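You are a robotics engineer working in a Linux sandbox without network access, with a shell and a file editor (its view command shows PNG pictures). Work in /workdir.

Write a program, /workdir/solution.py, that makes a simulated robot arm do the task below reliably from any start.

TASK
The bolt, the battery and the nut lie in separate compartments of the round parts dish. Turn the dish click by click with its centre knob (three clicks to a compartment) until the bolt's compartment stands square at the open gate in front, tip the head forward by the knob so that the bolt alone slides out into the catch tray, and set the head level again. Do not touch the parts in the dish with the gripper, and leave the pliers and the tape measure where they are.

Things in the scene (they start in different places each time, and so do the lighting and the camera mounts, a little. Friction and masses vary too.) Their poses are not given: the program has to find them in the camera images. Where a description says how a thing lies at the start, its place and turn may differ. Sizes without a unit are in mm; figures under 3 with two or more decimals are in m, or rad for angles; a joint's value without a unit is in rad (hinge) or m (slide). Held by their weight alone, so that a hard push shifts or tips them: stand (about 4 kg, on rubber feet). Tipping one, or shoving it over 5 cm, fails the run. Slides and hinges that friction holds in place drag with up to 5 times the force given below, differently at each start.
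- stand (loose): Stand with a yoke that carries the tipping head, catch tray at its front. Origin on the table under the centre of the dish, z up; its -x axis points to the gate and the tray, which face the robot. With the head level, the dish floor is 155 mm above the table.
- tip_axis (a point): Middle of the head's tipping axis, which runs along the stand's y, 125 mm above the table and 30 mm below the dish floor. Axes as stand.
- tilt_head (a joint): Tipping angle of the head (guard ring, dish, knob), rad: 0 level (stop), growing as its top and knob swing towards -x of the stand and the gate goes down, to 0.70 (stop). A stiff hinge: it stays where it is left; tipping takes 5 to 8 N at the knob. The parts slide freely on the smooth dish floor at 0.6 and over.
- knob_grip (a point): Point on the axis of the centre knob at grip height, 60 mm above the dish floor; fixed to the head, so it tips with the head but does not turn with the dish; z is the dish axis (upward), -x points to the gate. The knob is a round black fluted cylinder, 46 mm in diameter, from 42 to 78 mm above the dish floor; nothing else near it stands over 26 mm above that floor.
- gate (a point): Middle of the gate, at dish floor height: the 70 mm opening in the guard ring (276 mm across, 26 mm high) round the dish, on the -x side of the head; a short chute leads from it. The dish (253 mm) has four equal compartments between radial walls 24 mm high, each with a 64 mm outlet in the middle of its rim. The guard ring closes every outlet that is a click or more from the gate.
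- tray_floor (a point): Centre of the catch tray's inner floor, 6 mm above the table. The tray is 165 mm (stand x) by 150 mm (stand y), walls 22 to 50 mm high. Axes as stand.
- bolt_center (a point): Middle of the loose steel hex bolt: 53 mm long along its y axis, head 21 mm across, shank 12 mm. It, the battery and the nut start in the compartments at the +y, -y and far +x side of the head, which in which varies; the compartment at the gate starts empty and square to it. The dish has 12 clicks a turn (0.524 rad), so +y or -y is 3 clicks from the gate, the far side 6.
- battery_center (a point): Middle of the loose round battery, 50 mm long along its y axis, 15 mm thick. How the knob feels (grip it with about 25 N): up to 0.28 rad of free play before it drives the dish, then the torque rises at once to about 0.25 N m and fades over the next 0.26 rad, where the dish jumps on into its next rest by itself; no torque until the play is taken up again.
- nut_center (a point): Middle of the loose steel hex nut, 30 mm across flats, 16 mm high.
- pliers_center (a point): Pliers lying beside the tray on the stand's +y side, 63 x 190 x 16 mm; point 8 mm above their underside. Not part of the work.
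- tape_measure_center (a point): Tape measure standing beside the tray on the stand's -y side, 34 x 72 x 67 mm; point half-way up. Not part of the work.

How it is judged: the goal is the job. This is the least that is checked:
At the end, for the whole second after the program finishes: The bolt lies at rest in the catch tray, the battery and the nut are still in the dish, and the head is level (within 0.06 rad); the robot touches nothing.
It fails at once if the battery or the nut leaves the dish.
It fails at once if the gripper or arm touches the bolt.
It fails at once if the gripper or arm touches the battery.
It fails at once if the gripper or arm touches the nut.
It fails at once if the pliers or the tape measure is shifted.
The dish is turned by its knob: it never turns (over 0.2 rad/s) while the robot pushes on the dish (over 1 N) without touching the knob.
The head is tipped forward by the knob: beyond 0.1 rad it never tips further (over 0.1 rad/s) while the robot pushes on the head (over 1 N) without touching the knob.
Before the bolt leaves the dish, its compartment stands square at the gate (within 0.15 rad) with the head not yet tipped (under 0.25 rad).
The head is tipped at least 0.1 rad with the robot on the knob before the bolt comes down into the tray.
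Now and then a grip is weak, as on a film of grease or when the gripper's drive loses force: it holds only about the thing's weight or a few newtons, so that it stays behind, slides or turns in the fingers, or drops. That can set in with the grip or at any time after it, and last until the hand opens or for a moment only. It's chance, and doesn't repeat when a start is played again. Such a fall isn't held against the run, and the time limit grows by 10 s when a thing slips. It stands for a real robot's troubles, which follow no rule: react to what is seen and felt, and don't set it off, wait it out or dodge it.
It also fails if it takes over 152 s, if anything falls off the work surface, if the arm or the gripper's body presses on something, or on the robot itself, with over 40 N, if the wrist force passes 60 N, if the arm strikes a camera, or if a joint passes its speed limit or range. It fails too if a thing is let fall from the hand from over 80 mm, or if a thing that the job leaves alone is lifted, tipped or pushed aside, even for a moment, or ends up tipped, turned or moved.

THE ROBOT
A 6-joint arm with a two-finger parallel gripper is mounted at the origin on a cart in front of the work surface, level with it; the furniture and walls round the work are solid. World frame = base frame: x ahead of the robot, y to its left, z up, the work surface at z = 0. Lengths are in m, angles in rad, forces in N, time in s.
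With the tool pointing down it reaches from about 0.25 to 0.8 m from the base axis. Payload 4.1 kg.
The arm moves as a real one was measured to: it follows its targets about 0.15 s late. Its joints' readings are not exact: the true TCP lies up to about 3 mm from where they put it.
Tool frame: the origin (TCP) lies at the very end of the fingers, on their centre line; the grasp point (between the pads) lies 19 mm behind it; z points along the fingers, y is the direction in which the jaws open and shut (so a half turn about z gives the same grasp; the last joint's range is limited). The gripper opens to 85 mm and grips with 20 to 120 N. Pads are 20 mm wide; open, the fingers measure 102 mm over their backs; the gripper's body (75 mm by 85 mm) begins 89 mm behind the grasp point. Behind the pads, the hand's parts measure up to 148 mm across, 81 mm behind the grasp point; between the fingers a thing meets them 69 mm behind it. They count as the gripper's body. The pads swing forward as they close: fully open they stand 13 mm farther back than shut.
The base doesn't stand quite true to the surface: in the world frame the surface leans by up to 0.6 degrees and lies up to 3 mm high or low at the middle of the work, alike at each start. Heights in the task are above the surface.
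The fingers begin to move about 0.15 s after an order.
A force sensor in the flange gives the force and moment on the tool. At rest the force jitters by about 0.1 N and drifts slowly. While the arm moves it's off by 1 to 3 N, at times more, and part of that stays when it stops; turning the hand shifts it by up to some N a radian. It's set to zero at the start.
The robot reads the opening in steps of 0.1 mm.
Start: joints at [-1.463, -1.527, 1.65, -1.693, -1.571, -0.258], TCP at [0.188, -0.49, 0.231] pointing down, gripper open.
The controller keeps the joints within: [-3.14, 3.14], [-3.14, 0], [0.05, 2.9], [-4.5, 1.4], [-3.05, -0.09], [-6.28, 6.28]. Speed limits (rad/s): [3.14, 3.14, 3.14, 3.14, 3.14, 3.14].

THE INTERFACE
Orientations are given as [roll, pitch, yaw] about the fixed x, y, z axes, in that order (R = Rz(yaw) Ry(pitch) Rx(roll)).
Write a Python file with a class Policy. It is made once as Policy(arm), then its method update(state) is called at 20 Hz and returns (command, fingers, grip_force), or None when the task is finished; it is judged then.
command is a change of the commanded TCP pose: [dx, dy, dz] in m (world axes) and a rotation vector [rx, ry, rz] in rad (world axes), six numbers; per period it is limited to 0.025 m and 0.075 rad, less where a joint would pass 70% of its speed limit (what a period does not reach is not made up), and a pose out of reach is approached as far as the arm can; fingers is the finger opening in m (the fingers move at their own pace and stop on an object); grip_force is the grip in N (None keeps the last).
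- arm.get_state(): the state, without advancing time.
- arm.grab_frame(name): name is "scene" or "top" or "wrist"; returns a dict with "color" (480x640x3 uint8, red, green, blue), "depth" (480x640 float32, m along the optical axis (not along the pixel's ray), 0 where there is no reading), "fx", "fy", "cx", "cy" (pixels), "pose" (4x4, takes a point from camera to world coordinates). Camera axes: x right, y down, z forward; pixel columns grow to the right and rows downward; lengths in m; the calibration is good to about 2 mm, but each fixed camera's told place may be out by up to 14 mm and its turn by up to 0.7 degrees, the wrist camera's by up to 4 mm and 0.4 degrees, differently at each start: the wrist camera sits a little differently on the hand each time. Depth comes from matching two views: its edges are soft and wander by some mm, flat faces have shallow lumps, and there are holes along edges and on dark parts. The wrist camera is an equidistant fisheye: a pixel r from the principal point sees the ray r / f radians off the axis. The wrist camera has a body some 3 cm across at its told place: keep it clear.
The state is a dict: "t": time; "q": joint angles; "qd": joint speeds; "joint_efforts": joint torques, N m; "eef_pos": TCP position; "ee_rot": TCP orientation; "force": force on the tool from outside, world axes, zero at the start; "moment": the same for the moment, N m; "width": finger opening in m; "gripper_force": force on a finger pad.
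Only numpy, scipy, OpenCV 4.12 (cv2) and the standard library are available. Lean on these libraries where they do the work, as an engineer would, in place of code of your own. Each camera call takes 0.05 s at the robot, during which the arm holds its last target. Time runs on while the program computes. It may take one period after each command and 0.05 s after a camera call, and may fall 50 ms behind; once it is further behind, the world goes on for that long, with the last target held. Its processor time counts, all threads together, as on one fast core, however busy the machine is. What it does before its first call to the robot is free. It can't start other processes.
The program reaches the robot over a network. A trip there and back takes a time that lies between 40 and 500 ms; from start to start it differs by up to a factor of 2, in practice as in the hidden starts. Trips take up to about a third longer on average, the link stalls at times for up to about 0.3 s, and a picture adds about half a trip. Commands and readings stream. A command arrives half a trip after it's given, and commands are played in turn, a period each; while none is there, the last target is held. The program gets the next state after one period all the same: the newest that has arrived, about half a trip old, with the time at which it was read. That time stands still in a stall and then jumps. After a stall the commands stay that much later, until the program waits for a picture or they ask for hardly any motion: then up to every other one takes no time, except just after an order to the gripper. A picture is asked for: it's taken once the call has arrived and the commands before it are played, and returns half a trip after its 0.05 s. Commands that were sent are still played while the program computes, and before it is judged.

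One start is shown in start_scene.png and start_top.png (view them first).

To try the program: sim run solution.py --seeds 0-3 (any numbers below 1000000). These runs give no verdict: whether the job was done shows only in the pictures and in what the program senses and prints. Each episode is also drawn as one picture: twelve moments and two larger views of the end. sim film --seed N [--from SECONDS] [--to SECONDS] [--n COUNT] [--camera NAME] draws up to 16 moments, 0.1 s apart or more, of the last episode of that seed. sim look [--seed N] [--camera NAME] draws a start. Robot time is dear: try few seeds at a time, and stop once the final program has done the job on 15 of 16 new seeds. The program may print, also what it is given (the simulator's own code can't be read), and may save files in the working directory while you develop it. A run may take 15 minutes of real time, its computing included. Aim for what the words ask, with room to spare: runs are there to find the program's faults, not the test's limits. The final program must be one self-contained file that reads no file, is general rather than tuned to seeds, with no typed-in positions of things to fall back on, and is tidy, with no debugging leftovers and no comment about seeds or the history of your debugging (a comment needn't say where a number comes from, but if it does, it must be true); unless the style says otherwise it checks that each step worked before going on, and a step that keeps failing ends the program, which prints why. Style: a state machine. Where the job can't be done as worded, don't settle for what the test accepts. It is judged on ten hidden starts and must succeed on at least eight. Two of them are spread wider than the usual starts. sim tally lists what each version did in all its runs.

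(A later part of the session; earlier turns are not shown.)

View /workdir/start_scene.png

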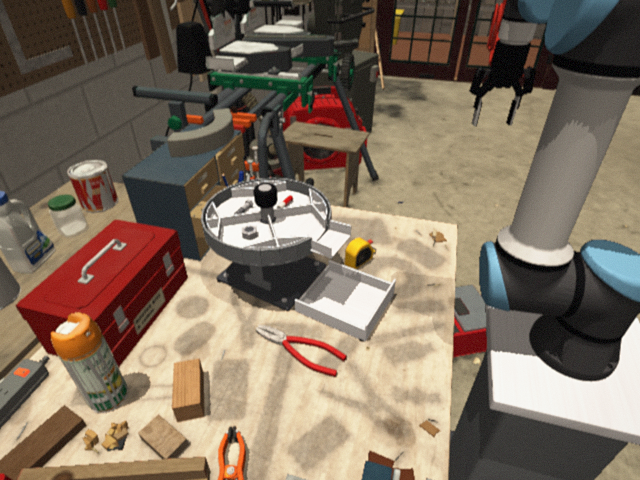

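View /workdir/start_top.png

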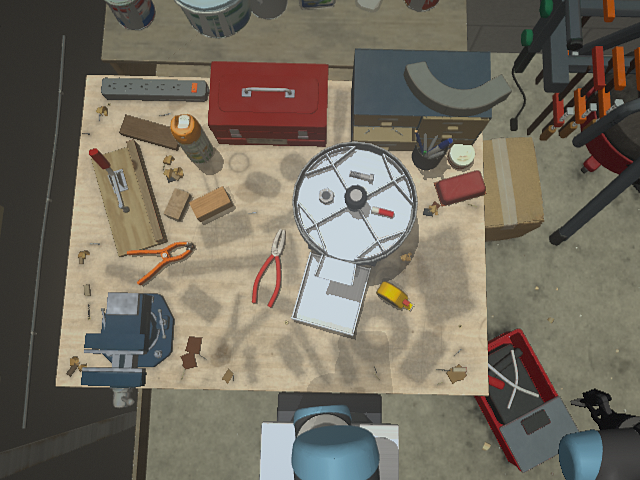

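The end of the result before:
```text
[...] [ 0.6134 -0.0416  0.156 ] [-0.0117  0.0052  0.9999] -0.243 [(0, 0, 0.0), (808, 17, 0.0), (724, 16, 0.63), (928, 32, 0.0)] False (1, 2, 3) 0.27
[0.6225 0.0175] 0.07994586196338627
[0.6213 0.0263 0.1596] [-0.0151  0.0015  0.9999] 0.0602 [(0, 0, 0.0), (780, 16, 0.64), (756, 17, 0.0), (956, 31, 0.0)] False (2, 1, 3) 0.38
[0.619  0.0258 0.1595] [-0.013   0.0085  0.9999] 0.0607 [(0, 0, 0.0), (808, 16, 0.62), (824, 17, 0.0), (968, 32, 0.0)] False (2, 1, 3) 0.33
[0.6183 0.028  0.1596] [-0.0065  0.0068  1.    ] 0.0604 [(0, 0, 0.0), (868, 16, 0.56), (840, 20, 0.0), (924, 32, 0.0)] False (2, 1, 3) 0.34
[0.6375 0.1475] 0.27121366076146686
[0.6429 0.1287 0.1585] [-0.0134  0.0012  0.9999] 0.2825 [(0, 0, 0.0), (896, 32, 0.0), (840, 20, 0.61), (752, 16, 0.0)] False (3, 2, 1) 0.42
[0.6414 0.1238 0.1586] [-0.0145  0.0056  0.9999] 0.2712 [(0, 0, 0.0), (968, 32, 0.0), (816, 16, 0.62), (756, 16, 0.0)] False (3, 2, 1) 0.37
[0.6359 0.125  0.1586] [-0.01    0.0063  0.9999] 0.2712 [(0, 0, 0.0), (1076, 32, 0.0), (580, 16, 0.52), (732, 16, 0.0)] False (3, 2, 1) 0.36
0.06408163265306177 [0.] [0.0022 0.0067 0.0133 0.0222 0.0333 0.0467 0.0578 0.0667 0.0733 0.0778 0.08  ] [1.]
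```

```bash
cd /workdir; cat solution.py devtail.py > dev.py; sim run dev.py --seeds 0,3
cat > lg.py <<'E'
import pickle,sys,numpy as np
from scipy.spatial.transform import Rotation as Ro
np.set_printoptions(precision=2,suppress=True,linewidth=220,floatmode='fixed',sign=' ')
log,fr=pickle.load(open(sys.argv[1],'rb')); step=int(sys.argv[2]); states=sys.argv[3:]
for l in log[::step]:
    if l['state'] in states and (l['op']<.08 or l['width']<.07):
        S=Ro.from_rotvec(l['stand']); A=S.inv()*Ro.from_euler('xyz',l['ee_rot']); z=-A.apply([0,0,1]); t=np.arctan2(-z[0],z[2]); H=S*Ro.from_euler('y',-t)
        x=(Ro.from_euler('y',t)*A).apply([1,0,0])
        print('%.2f %s cmd %.3f %.3f act %.3f %.3f w %.1f g %.1f'%(l['t'],l['state'][:4],l['tilt'],l['spin'],t,np.arctan2(x[1],x[0]),l['width']*1e3,l['gripper_force']),'F',H.inv().apply(l['force']-l['f0']),'M',H.inv().apply(l['moment']-l['m0']),'e',H.inv().apply(l['eef_pos']-l['p'])*1e3,'give',l['give']*1e3)
E
```

```text
seed 0: ran (49.19 s)
  peaks (forces smoothed over 0.04 s; joint_speed as a share of its limit): {'wrist_N': 23.85, 'joint_speed': 0.41}
  printed:
       9.8 s DECIDE: bolt in the head, its compartment -1.57 rad from the gate, tilt 0.000 rad
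      25.0 s DECIDE: bolt in the head, its compartment -0.00 rad from the gate, tilt -0.000 rad
      44.4 s DECIDE: bolt out, its compartment -0.00 rad from the gate, tilt 0.000 rad
      46.6 s CHECK_TRAY: the bolt is in the tray and the head is level
    /workdir/data/run_1799220570686.pkl
seed 3: ran (58.26 s, 0.07 s of it while the program computed)
  peaks (forces smoothed over 0.04 s; joint_speed as a share of its limit): {'wrist_N': 14.52, 'joint_speed': 0.41}
  printed:
      10.9 s DECIDE: bolt in the head, its compartment +3.14 rad from the gate, tilt 0.000 rad
      32.3 s DECIDE: bolt in the head, its compartment -0.00 rad from the gate, tilt -0.000 rad
      53.0 s DECIDE: bolt out, its compartment -0.00 rad from the gate, tilt 0.002 rad
      55.3 s CHECK_TRAY: the bolt is in the tray and the head is level
    /workdir/data/run_1799220587380.pkl
seed 0 drawn, picture: /workdir/pics/film_12_0.png
seed 3 drawn, picture: /workdir/pics/film_12_3.png
2 run
```

```bash
cd /workdir; python3 lg.py data/run_1799220570686.pkl 2 TURN;  python3 lg.py data/run_1799220570686.pkl 4 TIP RELEASE
```

```bash
cd /workdir; python3 lg.py data/run_1799220587380.pkl 2 TURN;  python3 lg.py data/run_1799220587380.pkl 4 TIP
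```

View /workdir/pics/film_12_3.png

```text
13.32 TURN cmd 0.000 0.785 act -0.000 0.785 w 85.0 g 0.0 F [-0.06 -0.27  0.28] M [-0.00  0.00 -0.00] e [-0.01 -0.00  0.17] give [ 0.00  0.00  0.00]
13.43 TURN cmd 0.000 0.785 act -0.000 0.785 w 85.0 g 0.0 F [-0.14 -0.01  0.52] M [-0.00  0.02  0.01] e [-0.00 -0.00  0.05] give [ 0.00  0.00  0.00]
13.53 TURN cmd 0.000 0.785 act 0.000 0.785 w 85.0 g 0.0 F [-0.03 -0.15  0.70] M [-0.01  0.02 -0.00] e [ 0.01 -0.00  0.02] give [ 0.00  0.00  0.00]
13.62 TURN cmd 0.000 0.785 act 0.000 0.785 w 85.0 g 0.0 F [-0.16  0.10  0.58] M [ 0.00  0.01  0.00] e [ 0.01  0.00  0.00] give [ 0.00  0.00  0.00]
13.72 TURN cmd 0.000 0.785 act 0.000 0.785 w 85.0 g 0.0 F [-0.50 -0.30  0.53] M [-0.00  0.01  0.01] e [ 0.02  0.00  0.00] give [ 0.00  0.00  0.00]
13.82 TURN cmd 0.000 0.785 act 0.000 0.785 w 81.5 g 0.0 F [-0.13  0.03  0.46] M [-0.00  0.00  0.00] e [ 0.01  0.00  0.01] give [ 0.00  0.00  0.00]
13.92 TURN cmd 0.000 0.785 act 0.000 0.785 w 67.9 g 0.0 F [-0.38 -0.01  0.29] M [ 0.00  0.00  0.01] e [ 0.00 -0.01  0.01] give [ 0.00  0.00  0.00]
14.03 TURN cmd 0.000 0.785 act -0.000 0.785 w 51.6 g 0.0 F [-0.15  0.02  0.39] M [ 0.00  0.01  0.00] e [ 0.01 -0.00 -0.01] give [ 0.00  0.00  0.00]
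14.12 TURN cmd 0.000 0.785 act 0.000 0.786 w 44.4 g 25.7 F [-2.98  0.96  4.58] M [ 0.36  0.88 -0.00] e [-0.07  0.16  0.31] give [ 0.00  0.00  0.00]
14.22 TURN cmd 0.000 0.785 act 0.000 0.786 w 44.4 g 25.7 F [-2.85  1.19  4.61] M [ 0.36  0.88  0.01] e [-0.09  0.17  0.30] give [ 0.00  0.00  0.00]
14.32 TURN cmd 0.000 0.785 act 0.000 0.786 w 44.4 g 25.7 F [-2.97  1.04  4.75] M [ 0.35  0.87 -0.00] e [-0.09  0.16  0.30] give [ 0.00  0.00  0.00]
14.42 TURN cmd 0.000 0.785 act 0.000 0.786 w 44.4 g 25.7 F [-2.88  1.31  4.85] M [ 0.35  0.88  0.01] e [-0.08  0.18  0.29] give [ 0.00  0.00  0.00]
14.53 TURN cmd 0.000 0.785 act 0.000 0.786 w 44.4 g 25.7 F [-2.98  0.88  4.79] M [ 0.35  0.87 -0.00] e [-0.08  0.18  0.30] give [ 0.00  0.00  0.00]
14.62 TURN cmd 0.000 0.785 act 0.000 0.786 w 44.4 g 25.7 F [-2.75  0.80  4.44] M [ 0.35  0.87  0.00] e [-0.08  0.17  0.31] give [ 0.00  0.00  0.00]
14.72 TURN cmd 0.000 0.778 act 0.000 0.786 w 44.4 g 25.7 F [-2.69  0.85  4.76] M [ 0.36  0.88 -0.00] e [-0.08  0.17  0.30] give [ 0.00  0.00  0.00]
14.82 TURN cmd 0.000 0.760 act 0.000 0.786 w 44.4 g 25.7 F [-2.77  1.06  4.68] M [ 0.36  0.87 -0.00] e [-0.07  0.17  0.32] give [ 0.00  0.00  0.00]
14.92 TURN cmd 0.000 0.733 act 0.000 0.786 w 44.4 g 25.7 F [-2.64  0.90  4.58] M [ 0.36  0.88 -0.00] e [-0.08  0.17  0.31] give [ 0.00  0.00  0.00]
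15.02 TURN cmd 0.000 0.696 act 0.000 0.786 w 44.4 g 25.7 F [-3.06  0.82  4.62] M [ 0.35  0.88  0.01] e [-0.08  0.17  0.31] give [ 0.00  0.00  0.00]
15.12 TURN cmd 0.000 0.648 act 0.000 0.785 w 44.4 g 25.7 F [-2.99  0.99  4.70] M [ 0.36  0.88  0.01] e [-0.08  0.18  0.31] give [ 0.00  0.00  0.00]
15.22 TURN cmd 0.000 0.598 act 0.000 0.781 w 44.4 g 25.7 F [-2.85  1.09  4.96] M [ 0.35  0.87  0.01] e [-0.08  0.18  0.31] give [ 0.00  0.00  0.00]
15.32 TURN cmd 0.000 0.548 act 0.000 0.769 w 44.4 g 25.7 F [-2.87  1.20  4.41] M [ 0.37  0.86  0.01] e [-0.08  0.17  0.32] give [ 0.00  0.00  0.00]
15.43 TURN cmd 0.000 0.499 act 0.000 0.747 w 44.4 g 25.7 F [-2.31  1.47  4.70] M [ 0.38  0.87  0.00] e [-0.08  0.18  0.30] give [ 0.00  0.00  0.00]
15.53 TURN cmd 0.000 0.449 act 0.000 0.716 w 44.4 g 25.7 F [-2.94  1.36  4.23] M [ 0.38  0.87  0.01] e [-0.07  0.17  0.31] give [ 0.00  0.00  0.00]
15.62 TURN cmd 0.000 0.399 act 0.000 0.675 w 44.4 g 25.7 F [-1.98  2.53  4.58] M [ 0.40  0.87 -0.01] e [-0.08  0.17  0.32] give [ 0.00  0.00  0.00]
15.72 TURN cmd 0.000 0.349 act 0.000 0.628 w 44.4 g 25.7 F [-2.25  2.52  4.72] M [ 0.46  0.87  0.41] e [-0.08  0.23  0.33] give [ 0.00  0.00  0.00]
15.82 TURN cmd 0.000 0.299 act 0.000 0.579 w 44.4 g 25.7 F [-3.01  2.58  4.39] M [ 0.43  0.90  0.33] e [-0.10  0.23  0.30] give [ 0.00  0.00  0.00]
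15.93 TURN cmd 0.000 0.252 act 0.000 0.529 w 44.4 g 25.7 F [-2.77  3.46  3.78] M [ 0.46  0.89  0.24] e [-0.09  0.22  0.29] give [ 0.00  0.00  0.00]
16.02 TURN cmd 0.000 0.214 act 0.000 0.479 w 44.4 g 25.7 F [-2.50  2.80  4.71] M [ 0.45  0.90  0.17] e [-0.10  0.21  0.29] give [ 0.00  0.00  0.00]
16.12 TURN cmd 0.000 0.187 act 0.000 0.429 w 44.4 g 25.7 F [-2.78  3.74  4.20] M [ 0.46  0.91  0.09] e [-0.10  0.20  0.30] give [ 0.00  0.00  0.00]
16.23 TURN cmd 0.000 0.169 act 0.000 0.379 w 44.4 g 25.7 F [-2.64  4.01  4.47] M [ 0.48  0.89  0.02] e [-0.09  0.19  0.30] give [ 0.00  0.00  0.00]
16.32 TURN cmd 0.000 0.162 act 0.000 0.330 w 44.4 g 25.7 F [-2.98  4.20  4.72] M [ 0.48  0.91 -0.02] e [-0.09  0.20  0.32] give [ 0.00  0.00  0.00]
16.43 TURN cmd 0.000 0.154 act 0.000 0.281 w 44.4 g 25.7 F [-3.03  4.22  4.45] M [ 0.45  0.87 -0.05] e [-0.09  0.19  0.29] give [ 0.00  0.00  0.00]
16.52 TURN cmd 0.000 0.137 act 0.000 0.239 w 44.4 g 25.7 F [-2.75  5.38  4.57] M [ 0.54  0.86 -0.03] e [-0.09  0.20  0.31] give [ 0.00  0.00  0.00]
16.62 TURN cmd 0.000 0.109 act 0.000 0.209 w 44.4 g 25.7 F [-2.71  5.08  4.36] M [ 0.54  0.87 -0.03] e [-0.09  0.20  0.30] give [ 0.00  0.00  0.00]
16.73 TURN cmd 0.000 0.072 act 0.000 0.183 w 44.4 g 25.7 F [-2.74  5.87  4.10] M [ 0.54  0.87 -0.03] e [-0.09  0.20  0.30] give [ 0.00  0.00  0.00]
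16.82 TURN cmd 0.000 0.025 act 0.000 0.169 w 44.4 g 25.7 F [-2.31  5.64  4.43] M [ 0.55  0.86 -0.04] e [-0.10  0.20  0.30] give [ 0.00  0.00  0.00]
16.93 TURN cmd 0.000 -0.025 act 0.000 0.160 w 44.4 g 25.7 F [-2.04  5.48  4.29] M [ 0.53  0.85 -0.03] e [-0.09  0.20  0.30] give [ 0.00  0.00  0.00]
17.02 TURN cmd 0.000 -0.075 act 0.000 0.146 w 44.4 g 25.7 F [-2.52  5.56  4.84] M [ 0.58  0.86  0.04] e [-0.09  0.20  0.30] give [ 0.00  0.00  0.00]
17.12 TURN cmd 0.000 -0.125 act 0.000 0.124 w 44.4 g 25.7 F [-2.50  5.92  5.23] M [ 0.61  0.86  0.29] e [-0.10  0.24  0.30] give [ 0.00  0.00  0.00]
17.23 TURN cmd 0.000 -0.175 act 0.000 0.093 w 44.4 g 25.7 F [-2.13  5.69  4.36] M [ 0.59  0.86  0.36] e [-0.10  0.26  0.32] give [ 0.00  0.00  0.00]
17.32 TURN cmd 0.000 -0.225 act 0.000 0.052 w 44.4 g 25.7 F [-2.53  6.19  4.19] M [ 0.58  0.85  0.28] e [-0.10  0.26  0.31] give [ 0.00  0.00  0.00]
17.43 TURN cmd 0.000 -0.272 act 0.000 0.004 w 44.4 g 25.7 F [-2.39  6.40  4.09] M [ 0.59  0.86  0.20] e [-0.09  0.24  0.31] give [ 0.00  0.00  0.00]
17.52 TURN cmd 0.000 -0.309 act 0.000 -0.045 w 44.4 g 25.7 F [-2.28  7.32  3.86] M [ 0.59  0.87  0.13] e [-0.10  0.23  0.31] give [ 0.00  0.00  0.00]
17.62 TURN cmd 0.000 -0.337 act 0.000 -0.094 w 44.4 g 25.7 F [-1.92  7.55  3.91] M [ 0.60  0.87  0.06] e [-0.10  0.22  0.31] give [ 0.00  0.00  0.00]
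17.72 TURN cmd 0.000 -0.354 act 0.000 -0.140 w 44.4 g 25.7 F [-2.58  8.09  4.46] M [ 0.61  0.85 -0.01] e [-0.09  0.22  0.32] give [ 0.00  0.00  0.00]
17.82 TURN cmd 0.000 -0.362 act 0.000 -0.194 w 44.4 g 25.7 F [-1.01  7.83  4.67] M [ 0.61  0.85 -0.06] e [-0.10  0.22  0.31] give [ 0.00  0.00  0.00]
17.93 TURN cmd 0.000 -0.369 act 0.000 -0.242 w 44.4 g 25.7 F [-1.04  8.26  4.69] M [ 0.57  0.82 -0.06] e [-0.10  0.20  0.32] give [ 0.00  0.00  0.00]
18.02 TURN cmd 0.000 -0.387 act 0.000 -0.281 w 44.4 g 25.7 F [-1.26  8.39  4.34] M [ 0.67  0.80 -0.06] e [-0.10  0.21  0.31] give [ 0.00  0.00  0.00]
18.12 TURN cmd 0.000 -0.414 act 0.000 -0.315 w 44.4 g 25.7 F [-0.47  8.73  4.42] M [ 0.66  0.79 -0.06] e [-0.10  0.23  0.31] give [ 0.00  0.00  0.00]
18.22 TURN cmd 0.000 -0.452 act 0.000 -0.339 w 44.4 g 25.7 F [-0.70  8.00  4.36] M [ 0.65  0.80 -0.06] e [-0.10  0.22  0.31] give [ 0.00  0.00  0.00]
18.32 TURN cmd 0.000 -0.499 act 0.000 -0.354 w 44.4 g 25.7 F [-0.16  8.30  4.61] M [ 0.65  0.80 -0.07] e [-0.09  0.23  0.31] give [ 0.00  0.00  0.00]
18.43 TURN cmd 0.000 -0.549 act 0.000 -0.364 w 44.4 g 25.7 F [-0.50  8.51  4.88] M [ 0.65  0.79 -0.06] e [-0.10  0.23  0.31] give [ 0.00  0.00  0.00]
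18.52 TURN cmd 0.000 -0.599 act 0.000 -0.378 w 44.4 g 25.7 F [-0.21  8.54  4.93] M [ 0.69  0.77  0.03] e [-0.09  0.23  0.31] give [ 0.00  0.00  0.00]
18.62 TURN cmd 0.000 -0.649 act 0.000 -0.400 w 44.4 g 25.7 F [-0.62  9.30  3.78] M [ 0.74  0.77  0.26] e [-0.09  0.26  0.31] give [ 0.00  0.00  0.00]
18.73 TURN cmd 0.000 -0.698 act 0.000 -0.431 w 44.4 g 25.7 F [-0.30  9.03  4.37] M [ 0.71  0.76  0.32] e [-0.10  0.28  0.30] give [ 0.00  0.00  0.00]
18.82 TURN cmd 0.000 -0.748 act 0.000 -0.472 w 44.4 g 25.7 F [ 0.01  9.66  4.46] M [ 0.69  0.76  0.26] e [-0.09  0.27  0.32] give [ 0.00  0.00  0.00]
18.93 TURN cmd 0.000 -0.796 act 0.000 -0.519 w 44.4 g 25.7 F [ 0.94  9.26  4.58] M [ 0.70  0.75  0.17] e [-0.11  0.28  0.31] give [ 0.00  0.00  0.00]
19.02 TURN cmd 0.000 -0.833 act 0.000 -0.568 w 44.4 g 25.8 F [ 0.92  9.18  4.40] M [ 0.70  0.75  0.11] e [-0.10  0.25  0.31] give [ 0.00  0.00  0.00]
19.12 TURN cmd 0.000 -0.860 act 0.000 -0.614 w 44.4 g 25.8 F [ 0.85  9.72  5.11] M [ 0.71  0.75  0.03] e [-0.10  0.25  0.33] give [ 0.00  0.00  0.00]
19.22 TURN cmd 0.000 -0.878 act 0.000 -0.664 w 44.4 g 25.8 F [  1.15  10.14   5.07] M [ 0.71  0.74 -0.02] e [-0.11  0.25  0.29] give [ 0.00  0.00  0.00]
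19.32 TURN cmd 0.000 -0.885 act 0.000 -0.718 w 44.4 g 25.8 F [ 1.73  9.66  4.24] M [ 0.71  0.74 -0.08] e [-0.10  0.23  0.31] give [ 0.00  0.00  0.00]
19.43 TURN cmd 0.000 -0.885 act 0.000 -0.766 w 44.4 g 25.8 F [  2.24  10.15   4.44] M [ 0.67  0.71 -0.10] e [-0.10  0.24  0.31] give [ 0.00  0.00  0.00]
19.52 TURN cmd 0.000 -0.885 act 0.000 -0.805 w 44.4 g 25.7 F [  2.66  10.32   5.04] M [ 0.78  0.69 -0.08] e [-0.09  0.25  0.32] give [ 0.00  0.00  0.00]
19.62 TURN cmd 0.000 -0.885 act 0.000 -0.841 w 44.4 g 25.7 F [  2.83  10.72   4.59] M [ 0.76  0.68 -0.08] e [-0.09  0.25  0.32] give [ 0.00  0.00  0.00]
19.73 TURN cmd 0.000 -0.879 act 0.000 -0.864 w 44.4 g 25.7 F [  2.73  10.27   4.86] M [ 0.76  0.68 -0.09] e [-0.09  0.26  0.31] give [ 0.00  0.00  0.00]
19.82 TURN cmd 0.000 -0.863 act 0.000 -0.878 w 44.4 g 25.7 F [  2.81  10.11   4.50] M [ 0.75  0.68 -0.08] e [-0.09  0.24  0.30] give [ 0.00  0.00  0.00]
19.93 TURN cmd 0.000 -0.839 act 0.000 -0.883 w 44.4 g 25.7 F [  3.15  10.25   4.71] M [ 0.76  0.67 -0.08] e [-0.09  0.24  0.31] give [ 0.00  0.00  0.00]
20.02 TURN cmd 0.000 -0.819 act 0.000 -0.884 w 44.4 g 25.7 F [  3.02  10.45   4.51] M [ 0.77  0.67 -0.08] e [-0.08  0.26  0.31] give [ 0.00  0.00  0.00]
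20.12 TURN cmd 0.000 -0.808 act 0.000 -0.885 w 44.4 g 25.7 F [  2.87  10.37   4.74] M [ 0.76  0.68 -0.08] e [-0.09  0.25  0.31] give [ 0.00  0.00  0.00]
20.23 RELE cmd 0.000 -0.805 act 0.000 -0.881 w 44.4 g 25.8 F [  2.78  10.36   4.54] M [ 0.77  0.68 -0.10] e [-0.09  0.26  0.31] give [ 0.00  0.00  0.00]
20.42 RELE cmd 0.000 -0.805 act 0.000 -0.853 w 44.4 g 25.8 F [  3.04  10.24   4.61] M [ 0.75  0.67 -0.09] e [-0.10  0.25  0.30] give [ 0.00  0.00  0.00]
20.62 RELE cmd 0.000 -0.805 act 0.000 -0.816 w 44.4 g 25.8 F [  2.75  10.46   4.28] M [ 0.76  0.69 -0.08] e [-0.10  0.25  0.30] give [ 0.00  0.00  0.00]
20.82 RELE cmd 0.000 -0.805 act 0.000 -0.806 w 44.4 g 25.8 F [  2.57  10.06   4.69] M [ 0.76  0.69 -0.08] e [-0.10  0.26  0.29] give [ 0.00  0.00  0.00]
21.02 RELE cmd 0.000 -0.805 act 0.000 -0.805 w 44.4 g 25.8 F [  2.43  10.48   4.59] M [ 0.77  0.70 -0.08] e [-0.09  0.26  0.31] give [ 0.00  0.00  0.00]
21.23 RELE cmd 0.000 -0.805 act 0.000 -0.805 w 44.4 g 25.8 F [  2.84  10.21   4.39] M [ 0.76  0.70 -0.09] e [-0.08  0.26  0.31] give [ 0.00  0.00  0.00]
21.42 RELE cmd 0.000 -0.805 act -0.000 -0.805 w 54.1 g 0.0 F [ 5.26  8.69  0.59] M [ 0.28 -0.19 -0.08] e [-0.04  0.07  0.03] give [ 0.00  0.00  0.00]
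27.22 TIP cmd -0.000 -1.571 act -0.000 -1.571 w 85.0 g 0.0 F [-0.10 -0.07 -0.09] M [-0.01  0.01 -0.01] e [ 0.01 -0.01  0.04] give [ 0.00  0.00  0.00]
27.43 TIP cmd -0.000 -1.571 act -0.000 -1.571 w 85.0 g 0.0 F [ 0.03  0.17 -0.06] M [-0.01  0.01 -0.01] e [ 0.01  0.00  0.01] give [ 0.00  0.00  0.00]
27.62 TIP cmd -0.000 -1.571 act -0.000 -1.571 w 85.0 g 0.0 F [ 0.20 -0.07  0.10] M [-0.01  0.00 -0.01] e [ 0.01  0.00  0.01] give [ 0.00  0.00  0.00]
27.82 TIP cmd -0.000 -1.571 act -0.000 -1.571 w 70.3 g 0.0 F [-0.12 -0.14 -0.21] M [-0.01  0.00 -0.00] e [ 0.00 -0.00 -0.00] give [ 0.00  0.00  0.00]
28.02 TIP cmd -0.000 -1.571 act 0.000 -1.571 w 43.6 g 40.7 F [-3.96  0.07  4.51] M [-0.05  1.42 -0.01] e [ 0.03 -0.00  0.43] give [ 0.00  0.00  0.00]
28.22 TIP cmd -0.000 -1.571 act 0.000 -1.571 w 43.6 g 40.8 F [-3.07 -0.02  5.51] M [-0.02  1.03  0.01] e [-0.04 -0.01  0.41] give [ 0.00  0.00  0.00]
28.43 TIP cmd -0.000 -1.571 act 0.000 -1.571 w 43.6 g 40.8 F [-2.89 -0.10  5.54] M [-0.03  1.03  0.00] e [-0.05  0.01  0.42] give [ 0.00  0.00  0.00]
28.62 TIP cmd 0.002 -1.571 act 0.000 -1.571 w 43.6 g 40.8 F [-2.96 -0.03  5.49] M [-0.04  1.02  0.01] e [ 0.12 -0.01  0.42] give [ 0.00  0.00  0.00]
28.82 TIP cmd 0.016 -1.571 act 0.000 -1.571 w 43.6 g 40.8 F [-3.23 -0.11  5.47] M [-0.03  1.03  0.00] e [ 1.09  0.01  0.43] give [ 0.00  0.00  0.00]
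29.02 TIP cmd 0.041 -1.571 act 0.000 -1.571 w 43.6 g 40.8 F [-2.72  0.06  5.83] M [-0.03  1.03  0.01] e [ 2.95  0.01  0.48] give [ 0.00  0.00  0.00]
29.23 TIP cmd 0.071 -1.571 act 0.004 -1.571 w 43.6 g 40.9 F [-0.66 -0.71  5.26] M [-0.02  0.72 -0.00] e [ 4.98 -0.03  0.60] give [ 0.00  0.00  0.00]
29.43 TIP cmd 0.101 -1.571 act 0.019 -1.571 w 43.6 g 41.0 F [ 0.79 -0.03  5.52] M [ 0.03  0.71 -0.00] e [ 6.16 -0.02  0.61] give [ 0.00  0.00  0.00]
29.62 TIP cmd 0.131 -1.571 act 0.044 -1.571 w 43.6 g 41.0 F [ 0.31  0.34  4.76] M [ 0.03  0.90 -0.01] e [ 6.44 -0.01  0.62] give [ 0.00  0.00  0.00]
29.82 TIP cmd 0.161 -1.571 act 0.073 -1.571 w 43.6 g 41.0 F [ 0.09  0.70  6.08] M [ 0.06  1.13 -0.00] e [ 6.44  0.02  0.63] give [ 0.00  0.00  0.00]
30.02 TIP cmd 0.190 -1.571 act 0.103 -1.571 w 43.6 g 41.1 F [-0.41  0.19  6.44] M [ 0.06  1.39  0.00] e [ 6.40  0.02  0.63] give [ 0.00  0.00  0.00]
30.15 TIP cmd 0.220 -1.571 act 0.122 -1.571 w 43.6 g 41.1 F [-0.89 -0.04  7.04] M [ 0.08  1.56  0.00] e [ 7.18  0.04  0.69] give [ 0.00  0.00  0.00]
30.42 TIP cmd 0.250 -1.571 act 0.161 -1.571 w 43.6 g 41.2 F [-1.00  0.14  7.41] M [ 0.10  1.92 -0.00] e [ 6.40  0.05  0.61] give [ 0.00  0.00  0.00]
30.62 TIP cmd 0.280 -1.571 act 0.182 -1.571 w 43.6 g 41.2 F [-1.66  0.26  8.02] M [ 0.13  2.07  0.00] e [ 7.02  0.08  0.67] give [ 0.00  0.00  0.00]
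30.82 TIP cmd 0.310 -1.571 act 0.207 -1.571 w 43.6 g 41.3 F [-2.31  0.19  9.24] M [ 0.14  2.38 -0.00] e [ 7.40  0.10  0.72] give [ 0.00  0.00  0.00]
31.02 TIP cmd 0.340 -1.571 act 0.237 -1.571 w 43.6 g 41.4 F [-2.84  0.36  9.32] M [ 0.14  2.65 -0.00] e [ 7.30  0.12  0.70] give [ 0.00  0.00  0.00]
31.23 TIP cmd 0.370 -1.571 act 0.267 -1.571 w 43.6 g 41.4 F [-3.14  0.65 10.66] M [ 0.16  2.96  0.00] e [ 7.26  0.13  0.71] give [ 0.00  0.00  0.00]
31.42 TIP cmd 0.400 -1.571 act 0.295 -1.571 w 43.6 g 41.5 F [-4.18  0.40 11.77] M [ 0.17  3.28 -0.01] e [ 7.32  0.15  0.71] give [ 0.00  0.00  0.00]
31.62 TIP cmd 0.430 -1.571 act 0.326 -1.571 w 43.6 g 41.6 F [-4.71  0.65 13.66] M [ 0.19  3.52  0.00] e [ 7.18  0.16  0.69] give [ 0.00  0.00  0.00]
31.82 TIP cmd 0.459 -1.571 act 0.356 -1.571 w 43.6 g 41.8 F [-5.21  1.17 14.22] M [ 0.19  3.89  0.00] e [ 7.17  0.18  0.70] give [ 0.00  0.00  0.00]
32.02 TIP cmd 0.489 -1.571 act 0.387 -1.571 w 43.6 g 42.0 F [ 1.42  1.46  6.49] M [ 0.40  1.27 -0.01] e [ 7.66  0.18  0.63] give [ 0.00  0.00  0.00]
32.23 TIP cmd 0.519 -1.571 act 0.417 -1.571 w 43.6 g 42.1 F [ 2.17  1.35  5.67] M [ 0.41  0.98 -0.02] e [ 7.76  0.17  0.64] give [ 0.00  0.00  0.00]
32.42 TIP cmd 0.549 -1.571 act 0.447 -1.571 w 43.6 g 42.3 F [ 1.83  1.29  6.83] M [ 0.44  1.32 -0.01] e [ 7.74  0.20  0.65] give [ 0.00  0.00  0.00]
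32.62 TIP cmd 0.579 -1.571 act 0.477 -1.571 w 43.6 g 42.4 F [ 1.07  1.13  8.51] M [ 0.44  1.63 -0.00] e [ 7.71  0.21  0.66] give [ 0.00  0.00  0.00]
32.83 TIP cmd 0.609 -1.571 act 0.507 -1.571 w 43.6 g 42.6 F [  0.52   1.24  10.21] M [ 0.47  1.99 -0.02] e [ 7.68  0.24  0.67] give [ 0.00  0.00  0.00]
33.02 TIP cmd 0.634 -1.571 act 0.535 -1.571 w 43.6 g 42.7 F [-0.62  1.48 11.76] M [ 0.48  2.31 -0.01] e [ 7.42  0.25  0.65] give [ 0.00  0.00  0.00]
33.23 TIP cmd 0.648 -1.571 act 0.567 -1.571 w 43.6 g 42.9 F [-0.71  1.83 13.14] M [ 0.48  2.68  0.00] e [ 6.12  0.27  0.55] give [ 0.00  0.00  0.00]
33.42 TIP cmd 0.650 -1.571 act 0.595 -1.571 w 43.6 g 43.1 F [-1.76  1.40 15.63] M [ 0.49  3.01  0.00] e [ 4.15  0.30  0.42] give [ 0.00  0.00  0.00]
33.62 TIP cmd 0.650 -1.571 act 0.624 -1.570 w 43.6 g 43.3 F [-2.54  2.27 17.43] M [ 0.50  3.27  0.00] e [ 1.97  0.32  0.34] give [ 0.00  0.00  0.00]
33.83 TIP cmd 0.650 -1.571 act 0.642 -1.570 w 43.6 g 43.4 F [-1.95  1.68 18.24] M [ 0.49  3.37 -0.00] e [ 0.58  0.32  0.33] give [ 0.00  0.00  0.00]
34.02 TIP cmd 0.650 -1.571 act 0.649 -1.570 w 43.6 g 43.4 F [-2.43  1.20 18.58] M [ 0.49  3.31 -0.01] e [ 0.14  0.33  0.37] give [ 0.00  0.00  0.00]
34.23 TIP cmd 0.650 -1.571 act 0.650 -1.570 w 43.6 g 43.4 F [-2.19  1.38 18.47] M [ 0.49  3.35 -0.01] e [ 0.09  0.34  0.37] give [ 0.00  0.00  0.00]
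34.42 TIP cmd 0.650 -1.571 act 0.650 -1.570 w 43.6 g 43.4 F [-2.32  1.42 18.46] M [ 0.50  3.35 -0.01] e [ 0.09  0.33  0.37] give [ 0.00  0.00  0.00]
34.62 TIP cmd 0.650 -1.571 act 0.650 -1.570 w 43.6 g 43.4 F [-2.40  1.47 18.56] M [ 0.49  3.34 -0.01] e [ 0.09  0.32  0.37] give [ 0.00  0.00  0.00]
34.82 TIP cmd 0.650 -1.571 act 0.650 -1.570 w 43.6 g 43.4 F [-2.45  1.33 18.61] M [ 0.49  3.35 -0.01] e [ 0.08  0.33  0.37] give [ 0.00  0.00  0.00]
36.23 TIP cmd 0.643 -1.571 act 0.650 -1.570 w 43.6 g 43.4 F [-2.18  1.58 18.58] M [ 0.49  3.36 -0.00] e [-0.46  0.34  0.38] give [ 0.00  0.00  0.00]
36.42 TIP cmd 0.623 -1.571 act 0.650 -1.570 w 43.6 g 43.4 F [-2.35  1.32 18.70] M [ 0.49  3.35 -0.01] e [-1.87  0.31  0.41] give [ 0.00  0.00  0.00]
36.62 TIP cmd 0.594 -1.571 act 0.649 -1.570 w 43.6 g 43.4 F [-3.91  1.36 19.16] M [ 0.47  3.54  0.00] e [-3.99  0.34  0.45] give [ 0.00  0.00  0.00]
36.83 TIP cmd 0.564 -1.571 act 0.637 -1.570 w 43.6 g 43.1 F [-9.83  1.61 22.59] M [ 0.43  4.47 -0.00] e [-5.74  0.39  0.44] give [ 0.00  0.00  0.00]
37.02 TIP cmd 0.534 -1.571 act 0.615 -1.570 w 43.6 g 42.9 F [-10.86   1.53  21.04] M [ 0.40  4.37 -0.00] e [-6.37  0.38  0.46] give [ 0.00  0.00  0.00]
37.23 TIP cmd 0.504 -1.571 act 0.586 -1.570 w 43.6 g 42.7 F [-10.43   0.69  19.62] M [ 0.37  4.14 -0.01] e [-6.38  0.36  0.47] give [ 0.00  0.00  0.00]
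37.42 TIP cmd 0.474 -1.571 act 0.558 -1.570 w 43.6 g 42.5 F [-10.05   1.38  17.61] M [ 0.37  3.85 -0.01] e [-6.43  0.34  0.47] give [ 0.00  0.00  0.00]
37.62 TIP cmd 0.445 -1.571 act 0.527 -1.570 w 43.6 g 42.3 F [-9.95  0.54 15.42] M [ 0.36  3.52 -0.01] e [-6.32  0.32  0.45] give [ 0.00  0.00  0.00]
37.82 TIP cmd 0.415 -1.571 act 0.498 -1.570 w 43.6 g 42.2 F [-9.12  1.33 13.90] M [ 0.37  3.21 -0.01] e [-6.36  0.30  0.47] give [ 0.00  0.00  0.00]
38.02 TIP cmd 0.385 -1.571 act 0.467 -1.570 w 43.6 g 42.0 F [-8.70  1.27 12.63] M [ 0.35  2.87 -0.00] e [-6.24  0.29  0.45] give [ 0.00  0.00  0.00]
38.23 TIP cmd 0.355 -1.571 act 0.437 -1.571 w 43.6 g 41.8 F [-7.48  0.62  9.98] M [ 0.33  2.48 -0.00] e [-6.23  0.26  0.41] give [ 0.00  0.00  0.00]
38.42 TIP cmd 0.325 -1.571 act 0.407 -1.571 w 43.6 g 41.7 F [-6.45  0.84  8.56] M [ 0.31  2.17  0.00] e [-6.20  0.24  0.40] give [ 0.00  0.00  0.00]
38.62 TIP cmd 0.295 -1.571 act 0.378 -1.571 w 43.6 g 41.6 F [-6.55  0.59  6.50] M [ 0.31  1.88  0.00] e [-6.15  0.21  0.39] give [ 0.00  0.00  0.00]
38.82 TIP cmd 0.265 -1.571 act 0.349 -1.571 w 43.6 g 41.5 F [-5.72  1.23  5.67] M [ 0.29  1.59 -0.00] e [-6.20  0.20  0.40] give [ 0.00  0.00  0.00]
39.02 TIP cmd 0.235 -1.571 act 0.319 -1.571 w 43.6 g 41.4 F [-4.96  0.88  4.89] M [ 0.26  1.29 -0.00] e [-6.16  0.17  0.40] give [ 0.00  0.00  0.00]
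39.23 TIP cmd 0.205 -1.571 act 0.288 -1.571 w 43.6 g 41.3 F [-5.20  0.92  3.73] M [ 0.25  0.99  0.01] e [-6.02  0.16  0.40] give [ 0.00  0.00  0.00]
39.42 TIP cmd 0.176 -1.571 act 0.258 -1.571 w 43.6 g 41.2 F [-3.75  0.28  3.16] M [ 0.23  0.68  0.00] e [-5.99  0.15  0.39] give [ 0.00  0.00  0.00]
39.62 TIP cmd 0.146 -1.571 act 0.229 -1.571 w 43.6 g 41.1 F [-2.81  1.19  2.20] M [ 0.22  0.44  0.00] e [-5.96  0.12  0.39] give [ 0.00  0.00  0.00]
39.83 TIP cmd 0.116 -1.571 act 0.200 -1.571 w 43.6 g 41.1 F [-2.68  0.31  1.23] M [ 0.21  0.14  0.01] e [-5.97  0.12  0.42] give [ 0.00  0.00  0.00]
40.02 TIP cmd 0.086 -1.571 act 0.170 -1.571 w 43.6 g 41.1 F [-2.42  0.57  0.31] M [ 0.19 -0.11 -0.00] e [-5.94  0.11  0.42] give [ 0.00  0.00  0.00]
40.23 TIP cmd 0.056 -1.571 act 0.141 -1.571 w 43.6 g 41.0 F [-1.86  0.21  0.24] M [ 0.15 -0.36 -0.01] e [-5.89  0.09  0.43] give [ 0.00  0.00  0.00]
40.42 TIP cmd 0.027 -1.571 act 0.111 -1.571 w 43.6 g 41.0 F [-1.45  0.43 -0.20] M [ 0.13 -0.60 -0.01] e [-5.80  0.07  0.41] give [ 0.00  0.00  0.00]
40.62 TIP cmd 0.007 -1.571 act 0.081 -1.571 w 43.6 g 41.0 F [-0.52  0.43 -1.04] M [ 0.11 -0.87  0.00] e [-4.99  0.05  0.38] give [ 0.00  0.00  0.00]
40.83 TIP cmd 0.000 -1.571 act 0.051 -1.571 w 43.6 g 41.0 F [-0.41  0.23 -1.37] M [ 0.10 -1.09 -0.01] e [-3.31  0.04  0.29] give [ 0.00  0.00  0.00]
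41.02 RELE cmd 0.000 -1.571 act 0.024 -1.571 w 43.6 g 41.0 F [-0.03  0.27 -0.93] M [ 0.09 -1.22 -0.01] e [-1.29  0.02  0.29] give [ 0.00  0.00  0.00]
41.23 RELE cmd 0.000 -1.571 act 0.008 -1.571 w 43.6 g 41.0 F [ 0.58  0.09 -0.60] M [ 0.08 -1.31 -0.01] e [-0.00  0.02  0.29] give [ 0.00  0.00  0.00]
41.42 RELE cmd 0.000 -1.571 act 0.002 -1.571 w 43.6 g 41.0 F [-0.57 -0.04 -0.68] M [ 0.06 -1.19 -0.00] e [ 0.33  0.03  0.27] give [ 0.00  0.00  0.00]
41.62 RELE cmd 0.000 -1.571 act 0.001 -1.571 w 43.6 g 40.9 F [-0.51  0.08 -1.10] M [ 0.05 -1.31 -0.01] e [ 0.38  0.02  0.29] give [ 0.00  0.00  0.00]
41.82 RELE cmd 0.000 -1.571 act 0.001 -1.571 w 43.6 g 40.9 F [-0.53 -0.17 -1.07] M [ 0.05 -1.31 -0.01] e [ 0.39  0.01  0.30] give [ 0.00  0.00  0.00]
42.02 RELE cmd 0.000 -1.571 act -0.000 -1.571 w 54.6 g 0.0 F [-0.20 -0.10 -0.25] M [-0.01  0.01 -0.01] e [-0.03  0.01 -0.05] give [ 0.00  0.00  0.00]
```

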